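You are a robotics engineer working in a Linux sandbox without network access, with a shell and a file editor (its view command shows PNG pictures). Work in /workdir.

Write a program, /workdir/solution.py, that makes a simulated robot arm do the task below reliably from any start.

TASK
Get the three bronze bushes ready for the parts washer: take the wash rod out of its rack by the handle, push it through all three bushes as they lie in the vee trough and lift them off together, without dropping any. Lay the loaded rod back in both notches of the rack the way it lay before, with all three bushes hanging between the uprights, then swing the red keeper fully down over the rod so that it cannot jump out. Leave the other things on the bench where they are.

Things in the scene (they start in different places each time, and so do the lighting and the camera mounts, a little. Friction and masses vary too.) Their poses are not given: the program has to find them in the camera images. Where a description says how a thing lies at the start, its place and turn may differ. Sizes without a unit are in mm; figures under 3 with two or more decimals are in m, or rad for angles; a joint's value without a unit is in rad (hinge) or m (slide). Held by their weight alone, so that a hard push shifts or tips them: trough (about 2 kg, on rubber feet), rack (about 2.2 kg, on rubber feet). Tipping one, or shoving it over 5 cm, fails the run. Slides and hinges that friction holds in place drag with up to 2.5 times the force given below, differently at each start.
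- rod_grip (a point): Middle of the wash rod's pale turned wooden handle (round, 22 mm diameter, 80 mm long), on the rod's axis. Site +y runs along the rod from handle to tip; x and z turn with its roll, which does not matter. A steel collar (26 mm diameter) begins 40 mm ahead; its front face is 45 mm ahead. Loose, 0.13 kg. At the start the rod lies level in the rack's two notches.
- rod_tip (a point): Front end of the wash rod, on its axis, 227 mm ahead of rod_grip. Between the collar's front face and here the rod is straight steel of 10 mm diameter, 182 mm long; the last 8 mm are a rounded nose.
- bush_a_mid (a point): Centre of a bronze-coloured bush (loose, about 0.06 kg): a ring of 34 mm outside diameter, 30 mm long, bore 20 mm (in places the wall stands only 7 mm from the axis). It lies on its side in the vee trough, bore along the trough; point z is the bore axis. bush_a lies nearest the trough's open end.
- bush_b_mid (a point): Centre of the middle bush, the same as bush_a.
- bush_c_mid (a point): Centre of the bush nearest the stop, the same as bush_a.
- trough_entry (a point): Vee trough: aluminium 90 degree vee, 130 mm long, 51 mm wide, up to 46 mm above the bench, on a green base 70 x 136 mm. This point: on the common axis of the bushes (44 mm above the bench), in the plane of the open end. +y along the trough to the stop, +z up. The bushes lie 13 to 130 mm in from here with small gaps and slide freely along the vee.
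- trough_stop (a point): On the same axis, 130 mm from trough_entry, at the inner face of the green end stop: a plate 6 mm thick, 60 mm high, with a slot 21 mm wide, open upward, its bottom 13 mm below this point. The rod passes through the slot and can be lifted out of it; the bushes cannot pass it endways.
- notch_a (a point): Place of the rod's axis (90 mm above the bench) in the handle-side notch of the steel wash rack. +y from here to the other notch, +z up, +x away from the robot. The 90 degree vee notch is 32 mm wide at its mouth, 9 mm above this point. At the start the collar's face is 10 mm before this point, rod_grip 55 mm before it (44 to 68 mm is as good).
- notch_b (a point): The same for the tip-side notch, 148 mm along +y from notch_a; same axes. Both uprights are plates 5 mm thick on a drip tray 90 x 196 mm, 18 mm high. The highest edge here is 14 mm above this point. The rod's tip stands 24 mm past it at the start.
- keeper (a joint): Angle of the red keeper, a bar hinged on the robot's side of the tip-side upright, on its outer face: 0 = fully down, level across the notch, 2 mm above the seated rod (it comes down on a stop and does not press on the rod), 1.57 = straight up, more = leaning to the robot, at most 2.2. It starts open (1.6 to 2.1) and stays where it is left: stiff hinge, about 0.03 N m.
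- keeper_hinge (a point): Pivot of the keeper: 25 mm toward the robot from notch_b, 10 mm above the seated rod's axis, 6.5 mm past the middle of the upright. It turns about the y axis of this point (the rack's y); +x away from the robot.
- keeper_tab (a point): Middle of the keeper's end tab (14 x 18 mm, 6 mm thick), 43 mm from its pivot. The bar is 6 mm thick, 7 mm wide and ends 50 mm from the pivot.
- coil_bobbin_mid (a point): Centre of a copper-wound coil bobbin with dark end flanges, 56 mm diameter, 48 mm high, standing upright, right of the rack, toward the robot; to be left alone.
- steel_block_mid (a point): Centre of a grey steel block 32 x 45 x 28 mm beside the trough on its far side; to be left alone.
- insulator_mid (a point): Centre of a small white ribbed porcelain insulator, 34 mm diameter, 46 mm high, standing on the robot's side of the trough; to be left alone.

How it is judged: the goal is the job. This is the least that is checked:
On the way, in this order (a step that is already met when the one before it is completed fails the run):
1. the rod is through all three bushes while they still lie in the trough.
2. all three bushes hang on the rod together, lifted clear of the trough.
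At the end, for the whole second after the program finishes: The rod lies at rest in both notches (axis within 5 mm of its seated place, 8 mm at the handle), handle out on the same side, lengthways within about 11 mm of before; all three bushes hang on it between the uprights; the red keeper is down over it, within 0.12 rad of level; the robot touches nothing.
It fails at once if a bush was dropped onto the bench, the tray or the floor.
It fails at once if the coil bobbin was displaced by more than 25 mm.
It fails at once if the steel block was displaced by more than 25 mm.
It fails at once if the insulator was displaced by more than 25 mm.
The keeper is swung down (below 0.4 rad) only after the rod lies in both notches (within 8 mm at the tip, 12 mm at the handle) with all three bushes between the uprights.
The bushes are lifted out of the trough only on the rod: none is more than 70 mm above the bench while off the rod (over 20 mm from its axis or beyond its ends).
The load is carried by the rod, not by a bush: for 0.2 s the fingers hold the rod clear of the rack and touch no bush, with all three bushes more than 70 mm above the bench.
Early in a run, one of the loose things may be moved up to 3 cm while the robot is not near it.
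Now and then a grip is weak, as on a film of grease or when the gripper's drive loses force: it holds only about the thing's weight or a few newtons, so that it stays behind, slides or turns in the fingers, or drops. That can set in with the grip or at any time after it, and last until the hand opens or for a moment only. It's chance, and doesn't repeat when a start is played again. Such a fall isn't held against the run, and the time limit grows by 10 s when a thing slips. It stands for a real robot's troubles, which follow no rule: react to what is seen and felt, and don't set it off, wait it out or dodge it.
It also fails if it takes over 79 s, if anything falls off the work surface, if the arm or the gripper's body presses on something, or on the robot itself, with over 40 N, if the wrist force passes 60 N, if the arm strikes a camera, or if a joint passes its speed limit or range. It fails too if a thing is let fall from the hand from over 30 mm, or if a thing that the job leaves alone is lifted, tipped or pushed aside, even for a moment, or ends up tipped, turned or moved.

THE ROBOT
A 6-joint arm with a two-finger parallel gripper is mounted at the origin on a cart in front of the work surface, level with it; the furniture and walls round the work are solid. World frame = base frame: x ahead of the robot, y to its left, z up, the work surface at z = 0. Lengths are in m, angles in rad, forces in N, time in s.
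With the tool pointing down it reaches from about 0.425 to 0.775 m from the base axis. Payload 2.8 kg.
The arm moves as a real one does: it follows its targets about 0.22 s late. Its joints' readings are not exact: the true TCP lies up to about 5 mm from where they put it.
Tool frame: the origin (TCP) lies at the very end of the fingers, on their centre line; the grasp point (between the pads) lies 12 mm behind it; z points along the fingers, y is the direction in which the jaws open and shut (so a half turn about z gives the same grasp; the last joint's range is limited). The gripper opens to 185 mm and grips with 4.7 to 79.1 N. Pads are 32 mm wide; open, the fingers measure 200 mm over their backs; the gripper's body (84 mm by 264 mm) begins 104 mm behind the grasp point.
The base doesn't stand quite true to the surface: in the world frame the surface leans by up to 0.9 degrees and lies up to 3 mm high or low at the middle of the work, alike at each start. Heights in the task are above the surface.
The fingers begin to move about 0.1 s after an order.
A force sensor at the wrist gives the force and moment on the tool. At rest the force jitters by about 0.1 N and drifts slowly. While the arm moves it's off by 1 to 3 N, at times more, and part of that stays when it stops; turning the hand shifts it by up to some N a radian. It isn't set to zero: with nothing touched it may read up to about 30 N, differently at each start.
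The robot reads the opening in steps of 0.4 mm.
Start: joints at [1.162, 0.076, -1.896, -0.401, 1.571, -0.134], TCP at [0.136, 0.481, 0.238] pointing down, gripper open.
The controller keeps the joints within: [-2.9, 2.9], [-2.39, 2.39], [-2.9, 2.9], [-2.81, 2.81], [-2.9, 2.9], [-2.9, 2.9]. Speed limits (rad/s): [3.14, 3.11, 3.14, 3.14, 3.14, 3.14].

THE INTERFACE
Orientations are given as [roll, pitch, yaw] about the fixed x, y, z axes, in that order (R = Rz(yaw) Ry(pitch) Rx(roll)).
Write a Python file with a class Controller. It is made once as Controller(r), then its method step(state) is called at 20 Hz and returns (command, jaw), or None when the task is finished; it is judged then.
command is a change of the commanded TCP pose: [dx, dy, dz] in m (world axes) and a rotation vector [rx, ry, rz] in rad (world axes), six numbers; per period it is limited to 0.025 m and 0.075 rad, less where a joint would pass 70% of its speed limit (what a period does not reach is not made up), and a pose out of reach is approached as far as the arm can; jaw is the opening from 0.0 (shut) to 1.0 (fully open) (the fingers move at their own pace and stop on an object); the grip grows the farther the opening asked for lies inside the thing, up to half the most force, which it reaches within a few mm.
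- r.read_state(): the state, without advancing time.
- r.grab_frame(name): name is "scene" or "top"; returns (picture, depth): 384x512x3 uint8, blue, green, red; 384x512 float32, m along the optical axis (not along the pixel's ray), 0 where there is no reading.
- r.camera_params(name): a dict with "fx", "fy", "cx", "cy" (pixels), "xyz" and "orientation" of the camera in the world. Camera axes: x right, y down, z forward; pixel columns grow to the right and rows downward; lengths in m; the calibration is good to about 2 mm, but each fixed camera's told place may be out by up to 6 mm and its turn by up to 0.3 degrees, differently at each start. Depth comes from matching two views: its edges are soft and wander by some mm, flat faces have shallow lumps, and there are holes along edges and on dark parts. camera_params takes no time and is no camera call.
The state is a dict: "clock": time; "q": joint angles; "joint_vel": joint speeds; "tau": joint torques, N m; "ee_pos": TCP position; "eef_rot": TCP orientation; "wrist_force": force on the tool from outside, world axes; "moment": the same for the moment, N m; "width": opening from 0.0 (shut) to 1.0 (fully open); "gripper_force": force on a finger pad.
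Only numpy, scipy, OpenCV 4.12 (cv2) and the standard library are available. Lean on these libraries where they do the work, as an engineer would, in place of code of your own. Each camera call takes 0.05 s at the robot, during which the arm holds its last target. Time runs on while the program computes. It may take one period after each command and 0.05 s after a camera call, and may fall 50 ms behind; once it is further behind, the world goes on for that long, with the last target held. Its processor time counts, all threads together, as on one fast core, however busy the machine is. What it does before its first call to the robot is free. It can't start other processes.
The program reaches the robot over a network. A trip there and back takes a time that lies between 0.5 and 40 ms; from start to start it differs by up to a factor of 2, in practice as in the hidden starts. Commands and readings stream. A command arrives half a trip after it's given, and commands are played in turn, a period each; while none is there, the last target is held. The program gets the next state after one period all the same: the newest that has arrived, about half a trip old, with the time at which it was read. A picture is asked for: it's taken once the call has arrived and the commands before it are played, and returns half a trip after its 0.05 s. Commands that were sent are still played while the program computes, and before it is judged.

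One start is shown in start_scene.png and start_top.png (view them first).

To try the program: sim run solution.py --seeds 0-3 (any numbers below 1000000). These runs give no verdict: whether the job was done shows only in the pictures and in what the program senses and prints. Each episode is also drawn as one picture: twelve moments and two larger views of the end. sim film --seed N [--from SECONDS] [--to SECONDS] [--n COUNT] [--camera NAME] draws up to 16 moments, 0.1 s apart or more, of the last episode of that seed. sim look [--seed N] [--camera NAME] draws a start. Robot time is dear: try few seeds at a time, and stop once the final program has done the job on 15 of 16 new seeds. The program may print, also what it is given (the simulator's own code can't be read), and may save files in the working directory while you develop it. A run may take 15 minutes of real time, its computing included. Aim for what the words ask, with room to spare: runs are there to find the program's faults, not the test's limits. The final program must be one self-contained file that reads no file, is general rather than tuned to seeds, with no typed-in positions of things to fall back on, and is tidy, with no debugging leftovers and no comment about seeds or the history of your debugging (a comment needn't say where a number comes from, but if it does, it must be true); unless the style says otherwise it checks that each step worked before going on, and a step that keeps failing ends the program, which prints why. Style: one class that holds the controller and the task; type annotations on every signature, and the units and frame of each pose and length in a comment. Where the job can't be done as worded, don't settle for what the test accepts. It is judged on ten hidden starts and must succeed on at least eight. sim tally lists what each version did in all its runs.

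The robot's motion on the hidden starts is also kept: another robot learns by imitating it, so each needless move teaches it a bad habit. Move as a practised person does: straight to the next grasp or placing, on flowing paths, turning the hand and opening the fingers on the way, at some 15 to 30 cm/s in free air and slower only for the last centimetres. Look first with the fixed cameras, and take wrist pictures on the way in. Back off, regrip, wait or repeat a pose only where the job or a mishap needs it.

View /workdir/start_scene.png

View /workdir/start_top.png

```bash
cd /workdir; ls -la; sim --help; sim run --help; sim look --help; sim film --help; python3 -V; python3 -c "import numpy, scipy, cv2; print(numpy.__version__, scipy.__version__)"; nproc
```

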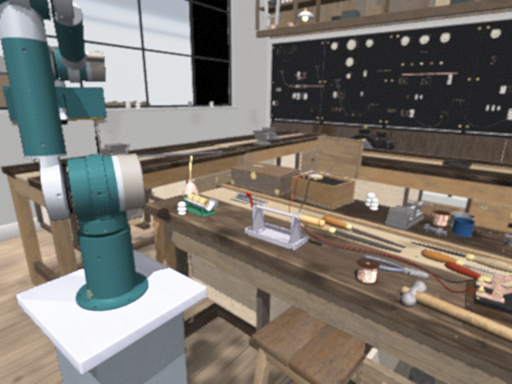

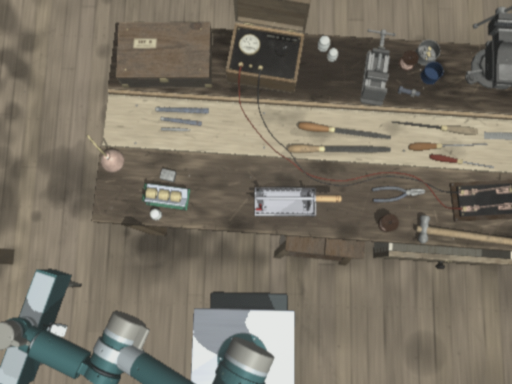

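```text
total 560
drwxr-xr-x  3 agent agent   4096 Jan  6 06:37 .
drwxr-xr-x 23 root  root    4096 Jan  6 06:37 ..
drwxr-xr-x  2 agent agent   4096 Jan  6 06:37 pics
-rw-r--r--  1 agent agent 323607 Jan  1  1970 start_scene.png
-rw-r--r--  1 agent agent 232367 Jan  1  1970 start_top.png
usage: sim [-h] {run,look,film,tally} ...

positional arguments:
  {run,look,film,tally}

options:
  -h, --help            show this help message and exit
usage: sim run [-h] [--seeds SEEDS] [--film] program

positional arguments:
  program

options:
  -h, --help     show this help message and exit
  --seeds SEEDS
  --film
usage: sim look [-h] [--seed SEED] [--camera CAMERA]

options:
  -h, --help       show this help message and exit
  --seed SEED
  --camera CAMERA
usage: sim film [-h] [--seed SEED] [--from START] [--to STOP] [--n N]
                [--camera CAMERA]

options:
  -h, --help       show this help message and exit
  --seed SEED
  --from START
  --to STOP
  --n N
  --camera CAMERA
Python 3.13.15
2.3.5 1.16.1
4
```

```bash
cd /workdir; mkdir -p d; cat > probe.py <<'E'
import numpy as np, pickle, os, time
class Controller:
    def __init__(s, r):
        s.r=r; s.n=0
        st=r.read_state(); print(st)
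        D={'st':st}
        for c in ('top','scene'):
            D[c+'_p']=r.camera_params(c); print(D[c+'_p'])
            D[c]=[r.grab_frame(c) for _ in range(4)]
        k=len(os.listdir('/workdir/d'))
        pickle.dump(D,open('/workdir/d/p%d_%d.pkl'%(k,os.getpid()),'wb'))
    def step(s, st):
        return None
E
time sim run probe.py --seeds 0-5; ls d pics
```

```text
seed 0: ran (1.85 s)
  peaks (forces smoothed over 0.04 s; joint_speed as a share of its limit): {'wrist_N': 0.03, 'joint_speed': 0.0}
  printed:
    {'clock': 0.0, 'q': array([ 1.1619934 ,  0.076754  , -1.89645544, -0.4004754 ,  1.57079957,
           -0.13400398]), 'joint_vel': array([ 0.00099466, -0.00050722, -0.00261659, -0.0015399 , -0.00123302,
            0.00021262]), 'tau': array([ 1.34498892e-01, -2.06522066e+01,  1.80562042e+01, -5.40843849e+00,
            1.77196419e-03,  1.63429526e-03]), 'ee_pos': array([0.13546411, 0.48079757, 0.23770755]), 'eef_rot': array([-3.14133055e+00,  1.91990857e-03,  1.29599762e+00]), 'wrist_force': array([  3.63274706,   6.85179407, -11.46843983]), 'moment': array([ 0.17701402, -0.21719828, -0.07303025]), 'gripper_force': 0.0, 'width': 1.0008018203489002}
    {'fx': 505.61670566762916, 'fy': 505.61670566762916, 'cx': 254.57138980369612, 'cy': 185.80908819407617, 'xyz': array([ 0.27369165, -0.01182428,  1.62615833]), 'orientation': array([-2.97400401, -0.00705719, -1.56820819])}
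    {'fx': 318.0278242739383, 'fy': 318.0278242739383, 'cx': 259.41935552838345, 'cy': 197.54611635279915, 'xyz': array([-0.33022618, -0.67339047,  0.43754942]), 'orientation': array([-1.87325976,  0.02386308, -0.94031491])}
seed 1: ran (1.88 s)
  peaks (forces smoothed over 0.04 s; joint_speed as a share of its limit): {'wrist_N': 0.03, 'joint_speed': 0.0}
  printed:
    {'clock': 0.0, 'q': array([ 1.16199522,  0.07675567, -1.89645798, -0.40047721,  1.57080009,
           -0.13399916]), 'joint_vel': array([-0.00032507,  0.0004231 , -0.00233512, -0.00082506,  0.00243938,
            0.00187782]), 'tau': array([ 1.35391677e-01, -2.06576052e+01,  1.80582418e+01, -5.40782709e+00,
            6.32139326e-03,  3.82137213e-03]), 'ee_pos': array([0.13546289, 0.48079739, 0.23770592]), 'eef_rot': array([-3.14132973e+00,  1.92221409e-03,  1.29599463e+00]), 'wrist_force': array([ 0.98433432, -6.62494999, -2.95979978]), 'moment': array([-0.06930224,  0.02591428, -0.07140783]), 'gripper_force': 0.0, 'width': 1.0008018203489002}
    {'fx': 505.61670566762916, 'fy': 505.61670566762916, 'cx': 254.57138980369612, 'cy': 185.80908819407617, 'xyz': array([ 0.27349208, -0.02253745,  1.62172763]), 'orientation': array([-2.99492346, -0.00745482, -1.58995948])}
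    {'fx': 318.0278242739383, 'fy': 318.0278242739383, 'cx': 259.41935552838345, 'cy': 197.54611635279915, 'xyz': array([-0.31406956, -0.65499212,  0.44021319]), 'orientation': array([-1.87454269, -0.00336889, -0.93481477])}
seed 2: ran (1.88 s)
  peaks (forces smoothed over 0.04 s; joint_speed as a share of its limit): {'wrist_N': 0.03, 'joint_speed': 0.0}
  printed:
    {'clock': 0.0, 'q': array([ 1.16199767,  0.07675573, -1.89645681, -0.40047557,  1.57079811,
           -0.1339977 ]), 'joint_vel': array([-5.63054035e-04, -7.68431943e-04,  5.08168819e-04, -5.70604361e-05,
            1.51465406e-03, -1.19066411e-03]), 'tau': array([ 1.34513682e-01, -2.06612343e+01,  1.80560433e+01, -5.40852056e+00,
            2.14553335e-03, -2.97811077e-03]), 'ee_pos': array([0.13546222, 0.4807975 , 0.23770609]), 'eef_rot': array([-3.14133162e+00,  1.92300784e-03,  1.29599562e+00]), 'wrist_force': array([-0.27277644, -2.44810939, -9.86663752]), 'moment': array([ 0.07585374,  0.13869328, -0.03559835]), 'gripper_force': 0.0, 'width': 1.0008018203489002}
    {'fx': 505.61670566762916, 'fy': 505.61670566762916, 'cx': 254.57138980369612, 'cy': 185.80908819407617, 'xyz': array([ 0.25960736, -0.02991591,  1.65055937]), 'orientation': array([-2.97730561e+00,  2.42993368e-03, -1.59988655e+00])}
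    {'fx': 318.0278242739383, 'fy': 318.0278242739383, 'cx': 259.41935552838345, 'cy': 197.54611635279915, 'xyz': array([-0.33493772, -0.67364698,  0.44611754]), 'orientation': array([-1.88139668, -0.01025394, -0.93388502])}
seed 3: ran (1.83 s)
  peaks (forces smoothed over 0.04 s; joint_speed as a share of its limit): {'wrist_N': 0.03, 'joint_speed': 0.0}
  printed:
    {'clock': 0.0, 'q': array([ 1.1619959 ,  0.0767554 , -1.89645862, -0.40047577,  1.57080254,
           -0.13400012]), 'joint_vel': array([-8.77344654e-04,  1.04021406e-03, -4.96581793e-04,  3.22833685e-04,
           -1.87385851e-05, -7.42495989e-04]), 'tau': array([ 1.31067899e-01, -2.06673314e+01,  1.80551158e+01, -5.40390171e+00,
            4.08829665e-03, -6.02903480e-04]), 'ee_pos': array([0.13546168, 0.48079717, 0.23770544]), 'eef_rot': array([-3.14132706e+00,  1.92368738e-03,  1.29599627e+00]), 'wrist_force': array([3.26233974, 0.05477867, 0.43727767]), 'moment': array([-0.00108582, -0.04272255, -0.01955085]), 'gripper_force': 0.0, 'width': 1.0008018203489002}
    {'fx': 505.61670566762916, 'fy': 505.61670566762916, 'cx': 254.57138980369612, 'cy': 185.80908819407617, 'xyz': array([ 0.27488504, -0.03036756,  1.64556137]), 'orientation': array([-2.98890959e+00, -1.33617590e-03, -1.58317097e+00])}
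    {'fx': 318.0278242739383, 'fy': 318.0278242739383, 'cx': 259.41935552838345, 'cy': 197.54611635279915, 'xyz': array([-0.32540787, -0.66194928,  0.45037416]), 'orientation': array([-1.87433134, -0.03312152, -0.90845337])}
seed 4: ran (1.94 s)
  peaks (forces smoothed over 0.04 s; joint_speed as a share of its limit): {'wrist_N': 0.03, 'joint_speed': 0.0}
  printed:
    {'clock': 0.0, 'q': array([ 1.16199565,  0.07675574, -1.89645732, -0.40047431,  1.57080047,
           -0.13400025]), 'joint_vel': array([-0.00016824,  0.0005386 , -0.00124827, -0.00159749, -0.00052256,
            0.00066658]), 'tau': array([ 1.33795694e-01, -2.06644286e+01,  1.80550973e+01, -5.40688792e+00,
           -1.53634218e-03, -2.26541285e-03]), 'ee_pos': array([0.13546237, 0.48079698, 0.23770558]), 'eef_rot': array([-3.14132904e+00,  1.92445668e-03,  1.29599614e+00]), 'wrist_force': array([-8.19622829, -0.74728004, -2.4437336 ]), 'moment': array([ 0.00511862,  0.25691549, -0.0856199 ]), 'gripper_force': 0.0, 'width': 1.0008018203489002}
    {'fx': 505.61670566762916, 'fy': 505.61670566762916, 'cx': 254.57138980369612, 'cy': 185.80908819407617, 'xyz': array([ 0.27570057, -0.0243479 ,  1.61834643]), 'orientation': array([-2.97237822, -0.00740944, -1.60344791])}
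    {'fx': 318.0278242739383, 'fy': 318.0278242739383, 'cx': 259.41935552838345, 'cy': 197.54611635279915, 'xyz': array([-0.31898193, -0.6510816 ,  0.46182224]), 'orientation': array([-1.90282755, -0.01183176, -0.94005552])}
seed 5: ran (1.82 s)
  peaks (forces smoothed over 0.04 s; joint_speed as a share of its limit): {'wrist_N': 0.03, 'joint_speed': 0.0}
  printed:
    {'clock': 0.0, 'q': array([ 1.16199604,  0.07675381, -1.89645779, -0.40047855,  1.57080081,
           -0.13400253]), 'joint_vel': array([ 0.00055891,  0.0021008 , -0.00163585, -0.00244898,  0.00094645,
            0.00018261]), 'tau': array([ 1.34202924e-01, -2.06719742e+01,  1.80509737e+01, -5.40499037e+00,
           -2.64132108e-03,  1.90421183e-03]), 'ee_pos': array([0.13546251, 0.48079804, 0.23770721]), 'eef_rot': array([-3.14132946e+00,  1.91876969e-03,  1.29599882e+00]), 'wrist_force': array([ 1.51369143, -8.0393508 , -1.59154513]), 'moment': array([-0.48016409, -0.15658031,  0.32753079]), 'gripper_force': 0.0, 'width': 1.0008018203489002}
    {'fx': 505.61670566762916, 'fy': 505.61670566762916, 'cx': 254.57138980369612, 'cy': 185.80908819407617, 'xyz': array([ 0.24995715, -0.02401176,  1.64821398]), 'orientation': array([-2.96752553, -0.00533205, -1.590494  ])}
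    {'fx': 318.0278242739383, 'fy': 318.0278242739383, 'cx': 259.41935552838345, 'cy': 197.54611635279915, 'xyz': array([-0.32333003, -0.64572453,  0.43871377]), 'orientation': array([-1.85282523,  0.0056461 , -0.94735728])}
6 run
d:
p0_873.pkl
p1_878.pkl
p2_876.pkl
p3_879.pkl
p4_915.pkl
p5_912.pkl

pics:

real	0m33.909s
user	0m0.037s
sys	0m0.018s
```

```bash
cd /workdir; cat > viz.py <<'E'
import numpy as np, pickle, glob, cv2
from scipy.spatial.transform import Rotation as Ro
def cloud(p,d):
    v,u=np.mgrid[:384,:512]
    P=np.stack([(u-p['cx'])/p['fx']*d,(v-p['cy'])/p['fy']*d,d],-1)
    return P@Ro.from_euler('xyz',p['orientation']).as_matrix().T+p['xyz']
def load():
    fs=sorted(glob.glob('d/p*.pkl'),key=lambda f:int(f[3:].split('_')[0]))
    return [pickle.load(open(f,'rb')) for f in fs]
if __name__=='__main__':
    rows=[];rows2=[]
    for D in load():
        im,d=D['top'][0]
        P=cloud(D['top_p'],d)
        z=cv2.applyColorMap(np.clip((P[...,2]+.02)/.14*255,0,255).astype(np.uint8),cv2.COLORMAP_TURBO); z[d==0]=0
        f=lambda a:cv2.resize(a[150:250,110:420],None,fx=3,fy=3,interpolation=cv2.INTER_NEAREST)
        rows.append(np.hstack([f(im),f(z)]))
        im,d=D['scene'][0]
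        P=cloud(D['scene_p'],d)
        z=cv2.applyColorMap(np.clip((P[...,2]+.02)/.14*255,0,255).astype(np.uint8),cv2.COLORMAP_TURBO); z[d==0]=0
        f=lambda a:cv2.resize(a[170:280,150:380],None,fx=4,fy=4,interpolation=cv2.INTER_NEAREST)
        rows2.append(np.hstack([f(im),f(z)]))
    cv2.imwrite('t.png',np.vstack(rows));cv2.imwrite('s.png',np.vstack(rows2[:4]))
E
python3 viz.py; sim look --seed 0 --camera top; sim look --seed 0; sim look --seed 0 --camera foo
```

View /workdir/t.png

View /workdir/s.png

```text
picture: /workdir/pics/look_1.png
picture: /workdir/pics/look_2.png
refused: cameras: scene, top
```

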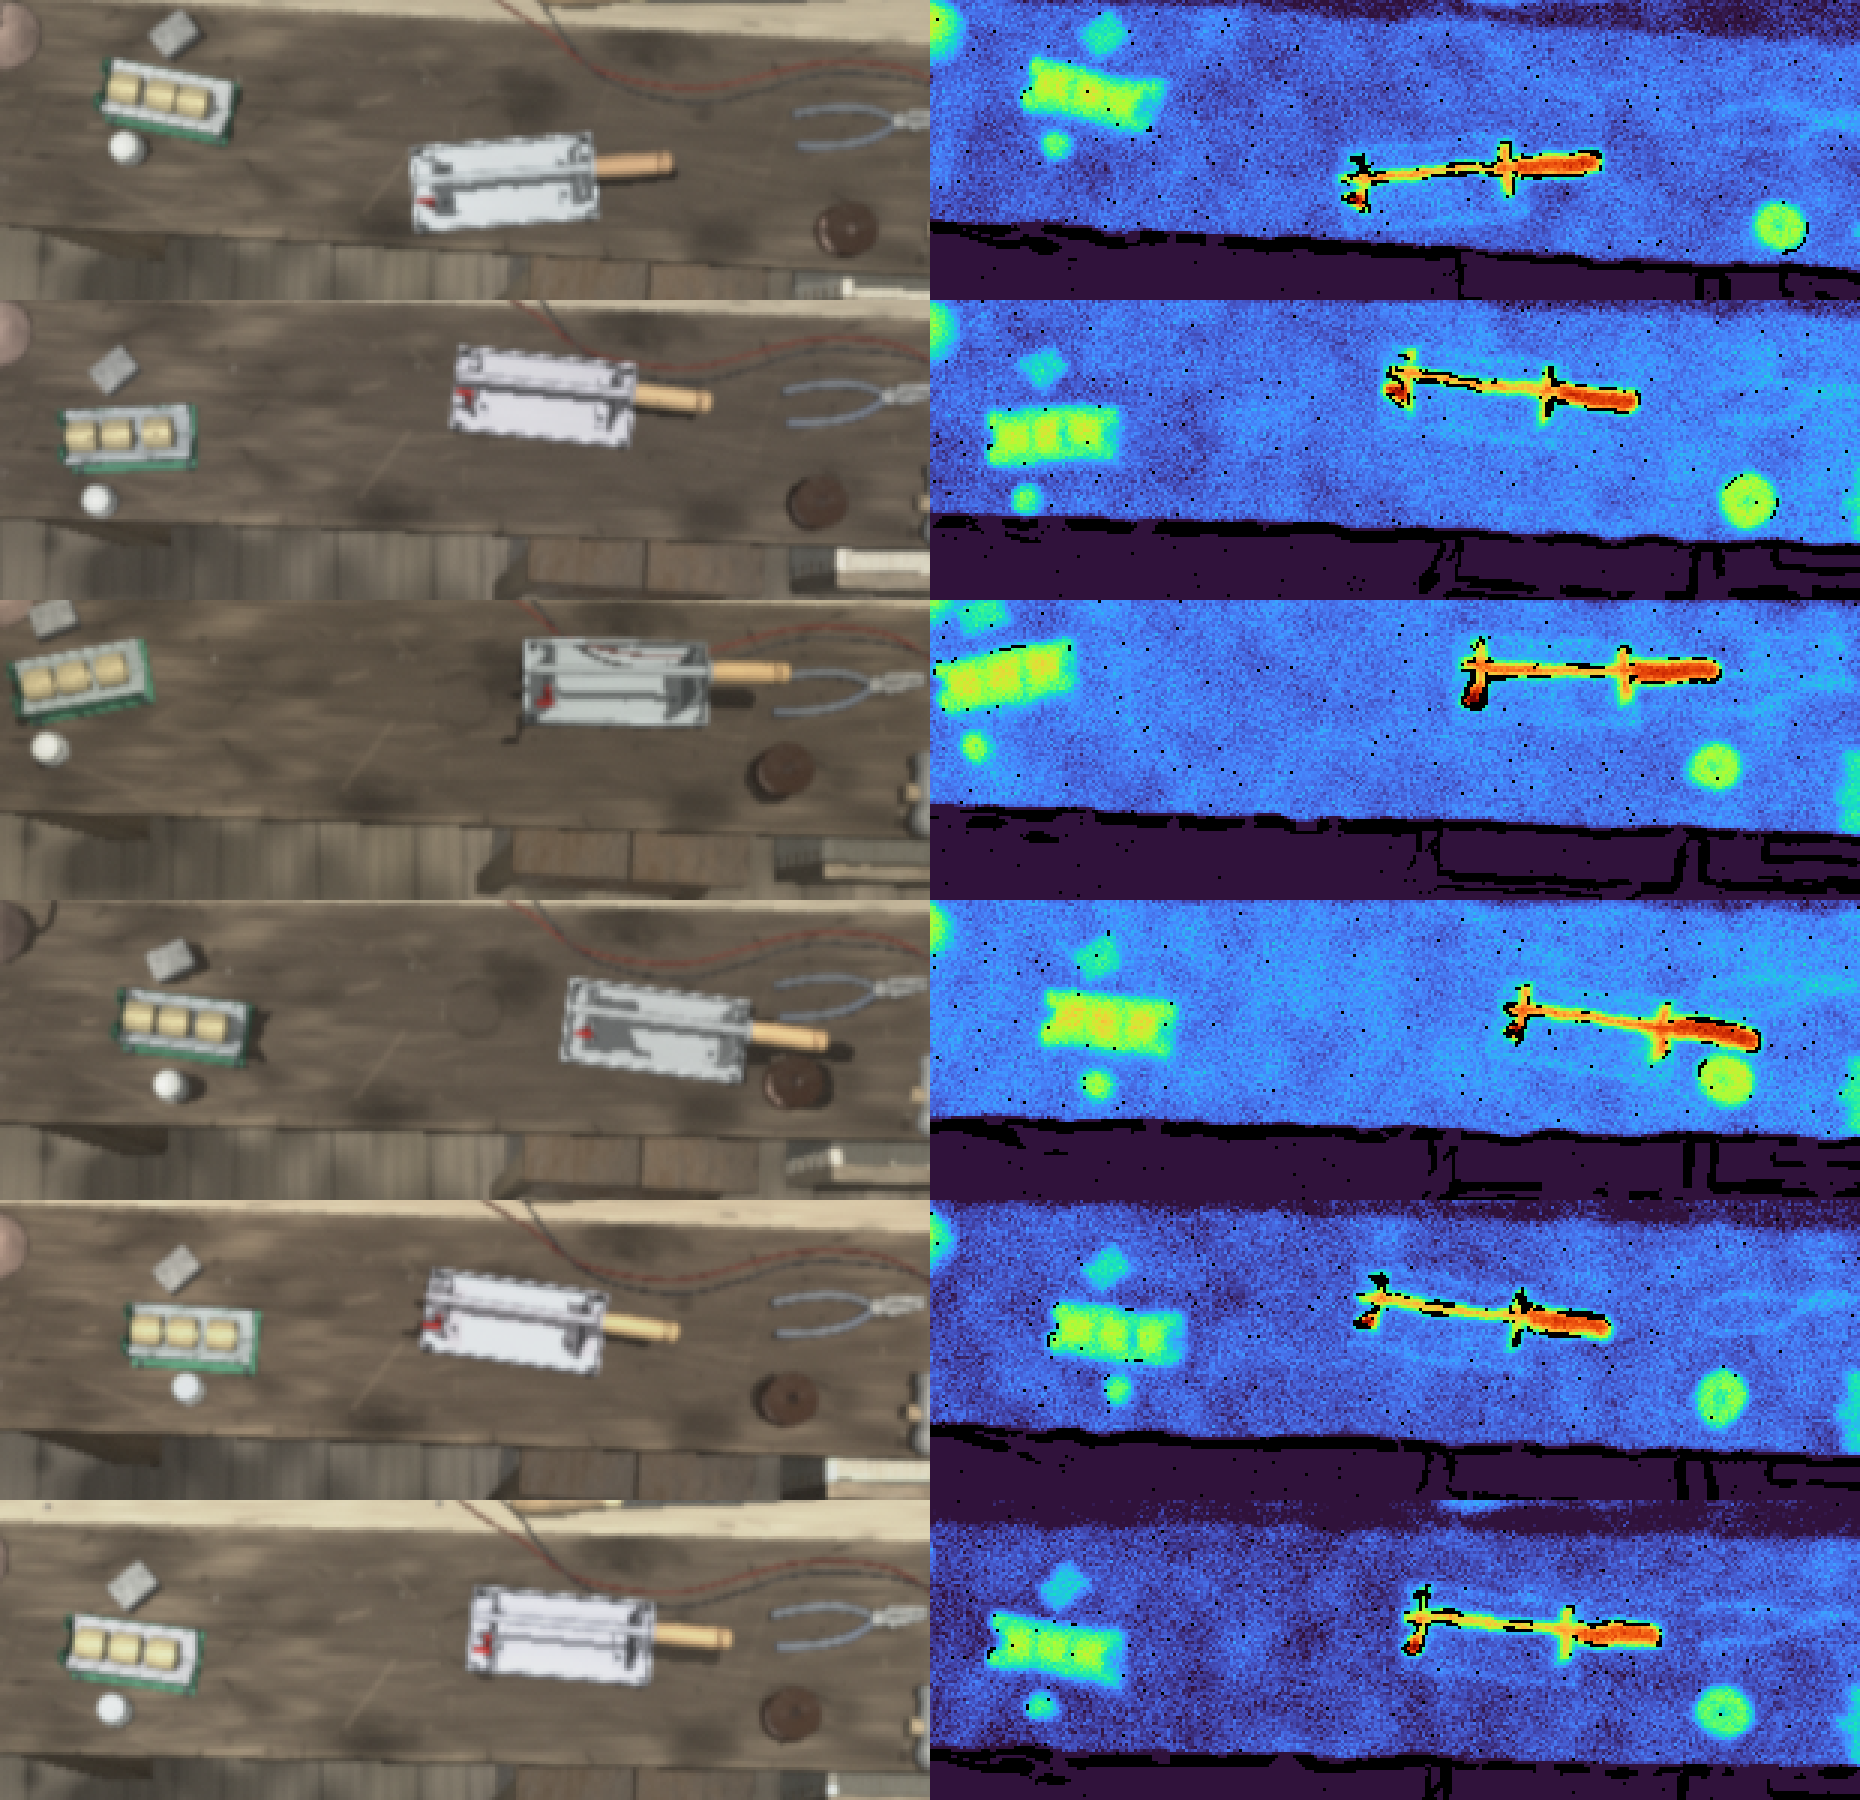

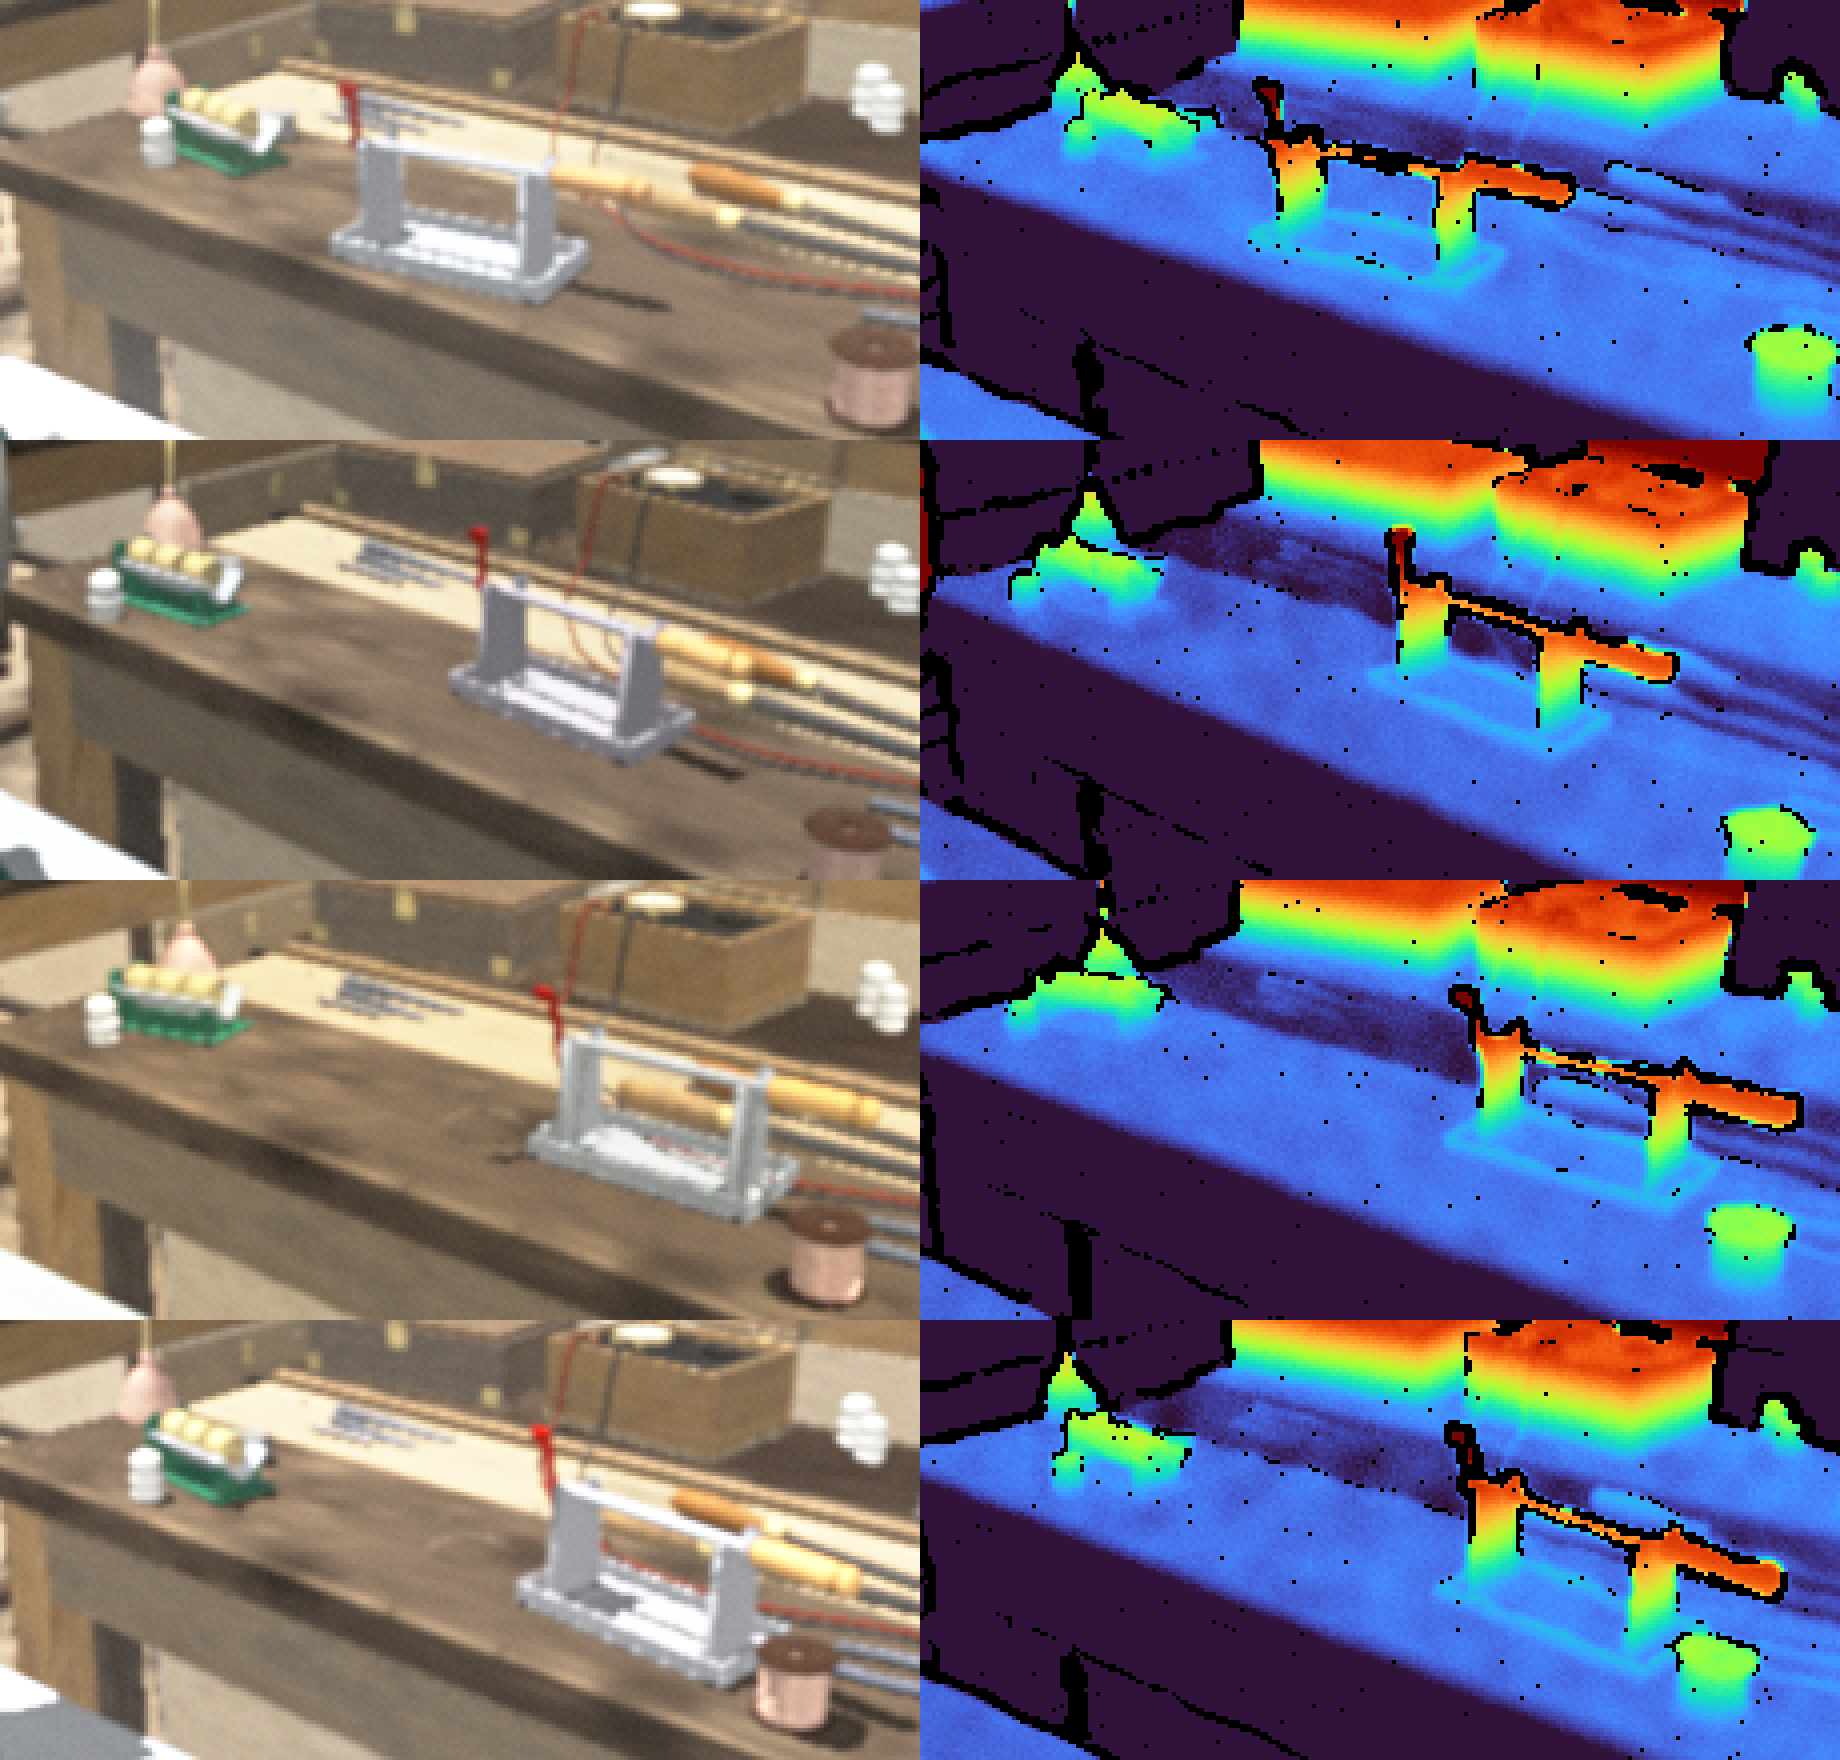

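```bash
cd /workdir; cat > a1.py <<'E'
from viz import *
np.set_printoptions(precision=4,suppress=True,linewidth=200)
rows=[]
for D in load():
    for c in('top','scene'):
        ims=np.array([f[0] for f in D[c]],float); ds=np.array([f[1] for f in D[c]])
        P=cloud(D[c+'_p'],ds[0])
        m=(P[...,0]>.46)&(P[...,0]<.62)&(P[...,1]>-.4)&(P[...,1]<.4)&(abs(P[...,2])<.03)&(ds.min(0)>0)
        Q=P[m];A=np.c_[Q[:,0]-.55,Q[:,1],np.ones(len(Q))];w=np.ones(len(Q),bool)
        for i in range(5):
            k=np.linalg.lstsq(A[w],Q[w,2],rcond=None)[0];r=Q[:,2]-A@k;w=abs(r)<2.5*r[w].std()
        print(c,k,'res',r[w].std().round(4),'tn',ds.std(0,ddof=1)[m].mean().round(4),'rgb',ims.std(0,ddof=1)[m].mean().round(2))
Ds=load()
for D,(a,b) in zip([Ds[0],Ds[2],Ds[4]],[(125,235),(105,275),(140,240)]):
    im=np.mean([f[0] for f in D['top']],0).astype(np.uint8)
    rows.append(cv2.resize(np.hstack([im[155:235,a:a+70],im[155:235,b:b+110]]),None,fx=8,fy=8,interpolation=cv2.INTER_CUBIC))
cv2.imwrite('t.png',np.vstack(rows))
E
python3 a1.py
```

View /workdir/t.png

```text
top [-0.0005 -0.0045 -0.0032] res 0.0045 tn 0.0039 rgb 0.57
scene [0.0031 0.0007 0.0023] res 0.0022 tn 0.003 rgb 1.36
top [-0.007  -0.0106  0.0006] res 0.0047 tn 0.004 rgb 0.56
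scene [ 0.0006 -0.0083 -0.001 ] res 0.0032 tn 0.003 rgb 1.42
top [ 0.0002 -0.0032  0.0022] res 0.0045 tn 0.0039 rgb 0.59
scene [ 0.0187 -0.0054  0.0015] res 0.0027 tn 0.0029 rgb 1.4
top [-0.0082 -0.003   0.0044] res 0.0044 tn 0.004 rgb 0.57
scene [-0.0246 -0.0088  0.0003] res 0.0026 tn 0.0031 rgb 1.35
top [-0.0161 -0.0063 -0.0039] res 0.0047 tn 0.004 rgb 0.54
scene [-0.0007 -0.0073 -0.0011] res 0.0037 tn 0.0029 rgb 1.49
top [-0.0059 -0.0043 -0.0079] res 0.0046 tn 0.0039 rgb 0.53
scene [-0.0196 -0.0084  0.0024] res 0.0032 tn 0.003 rgb 1.41
```

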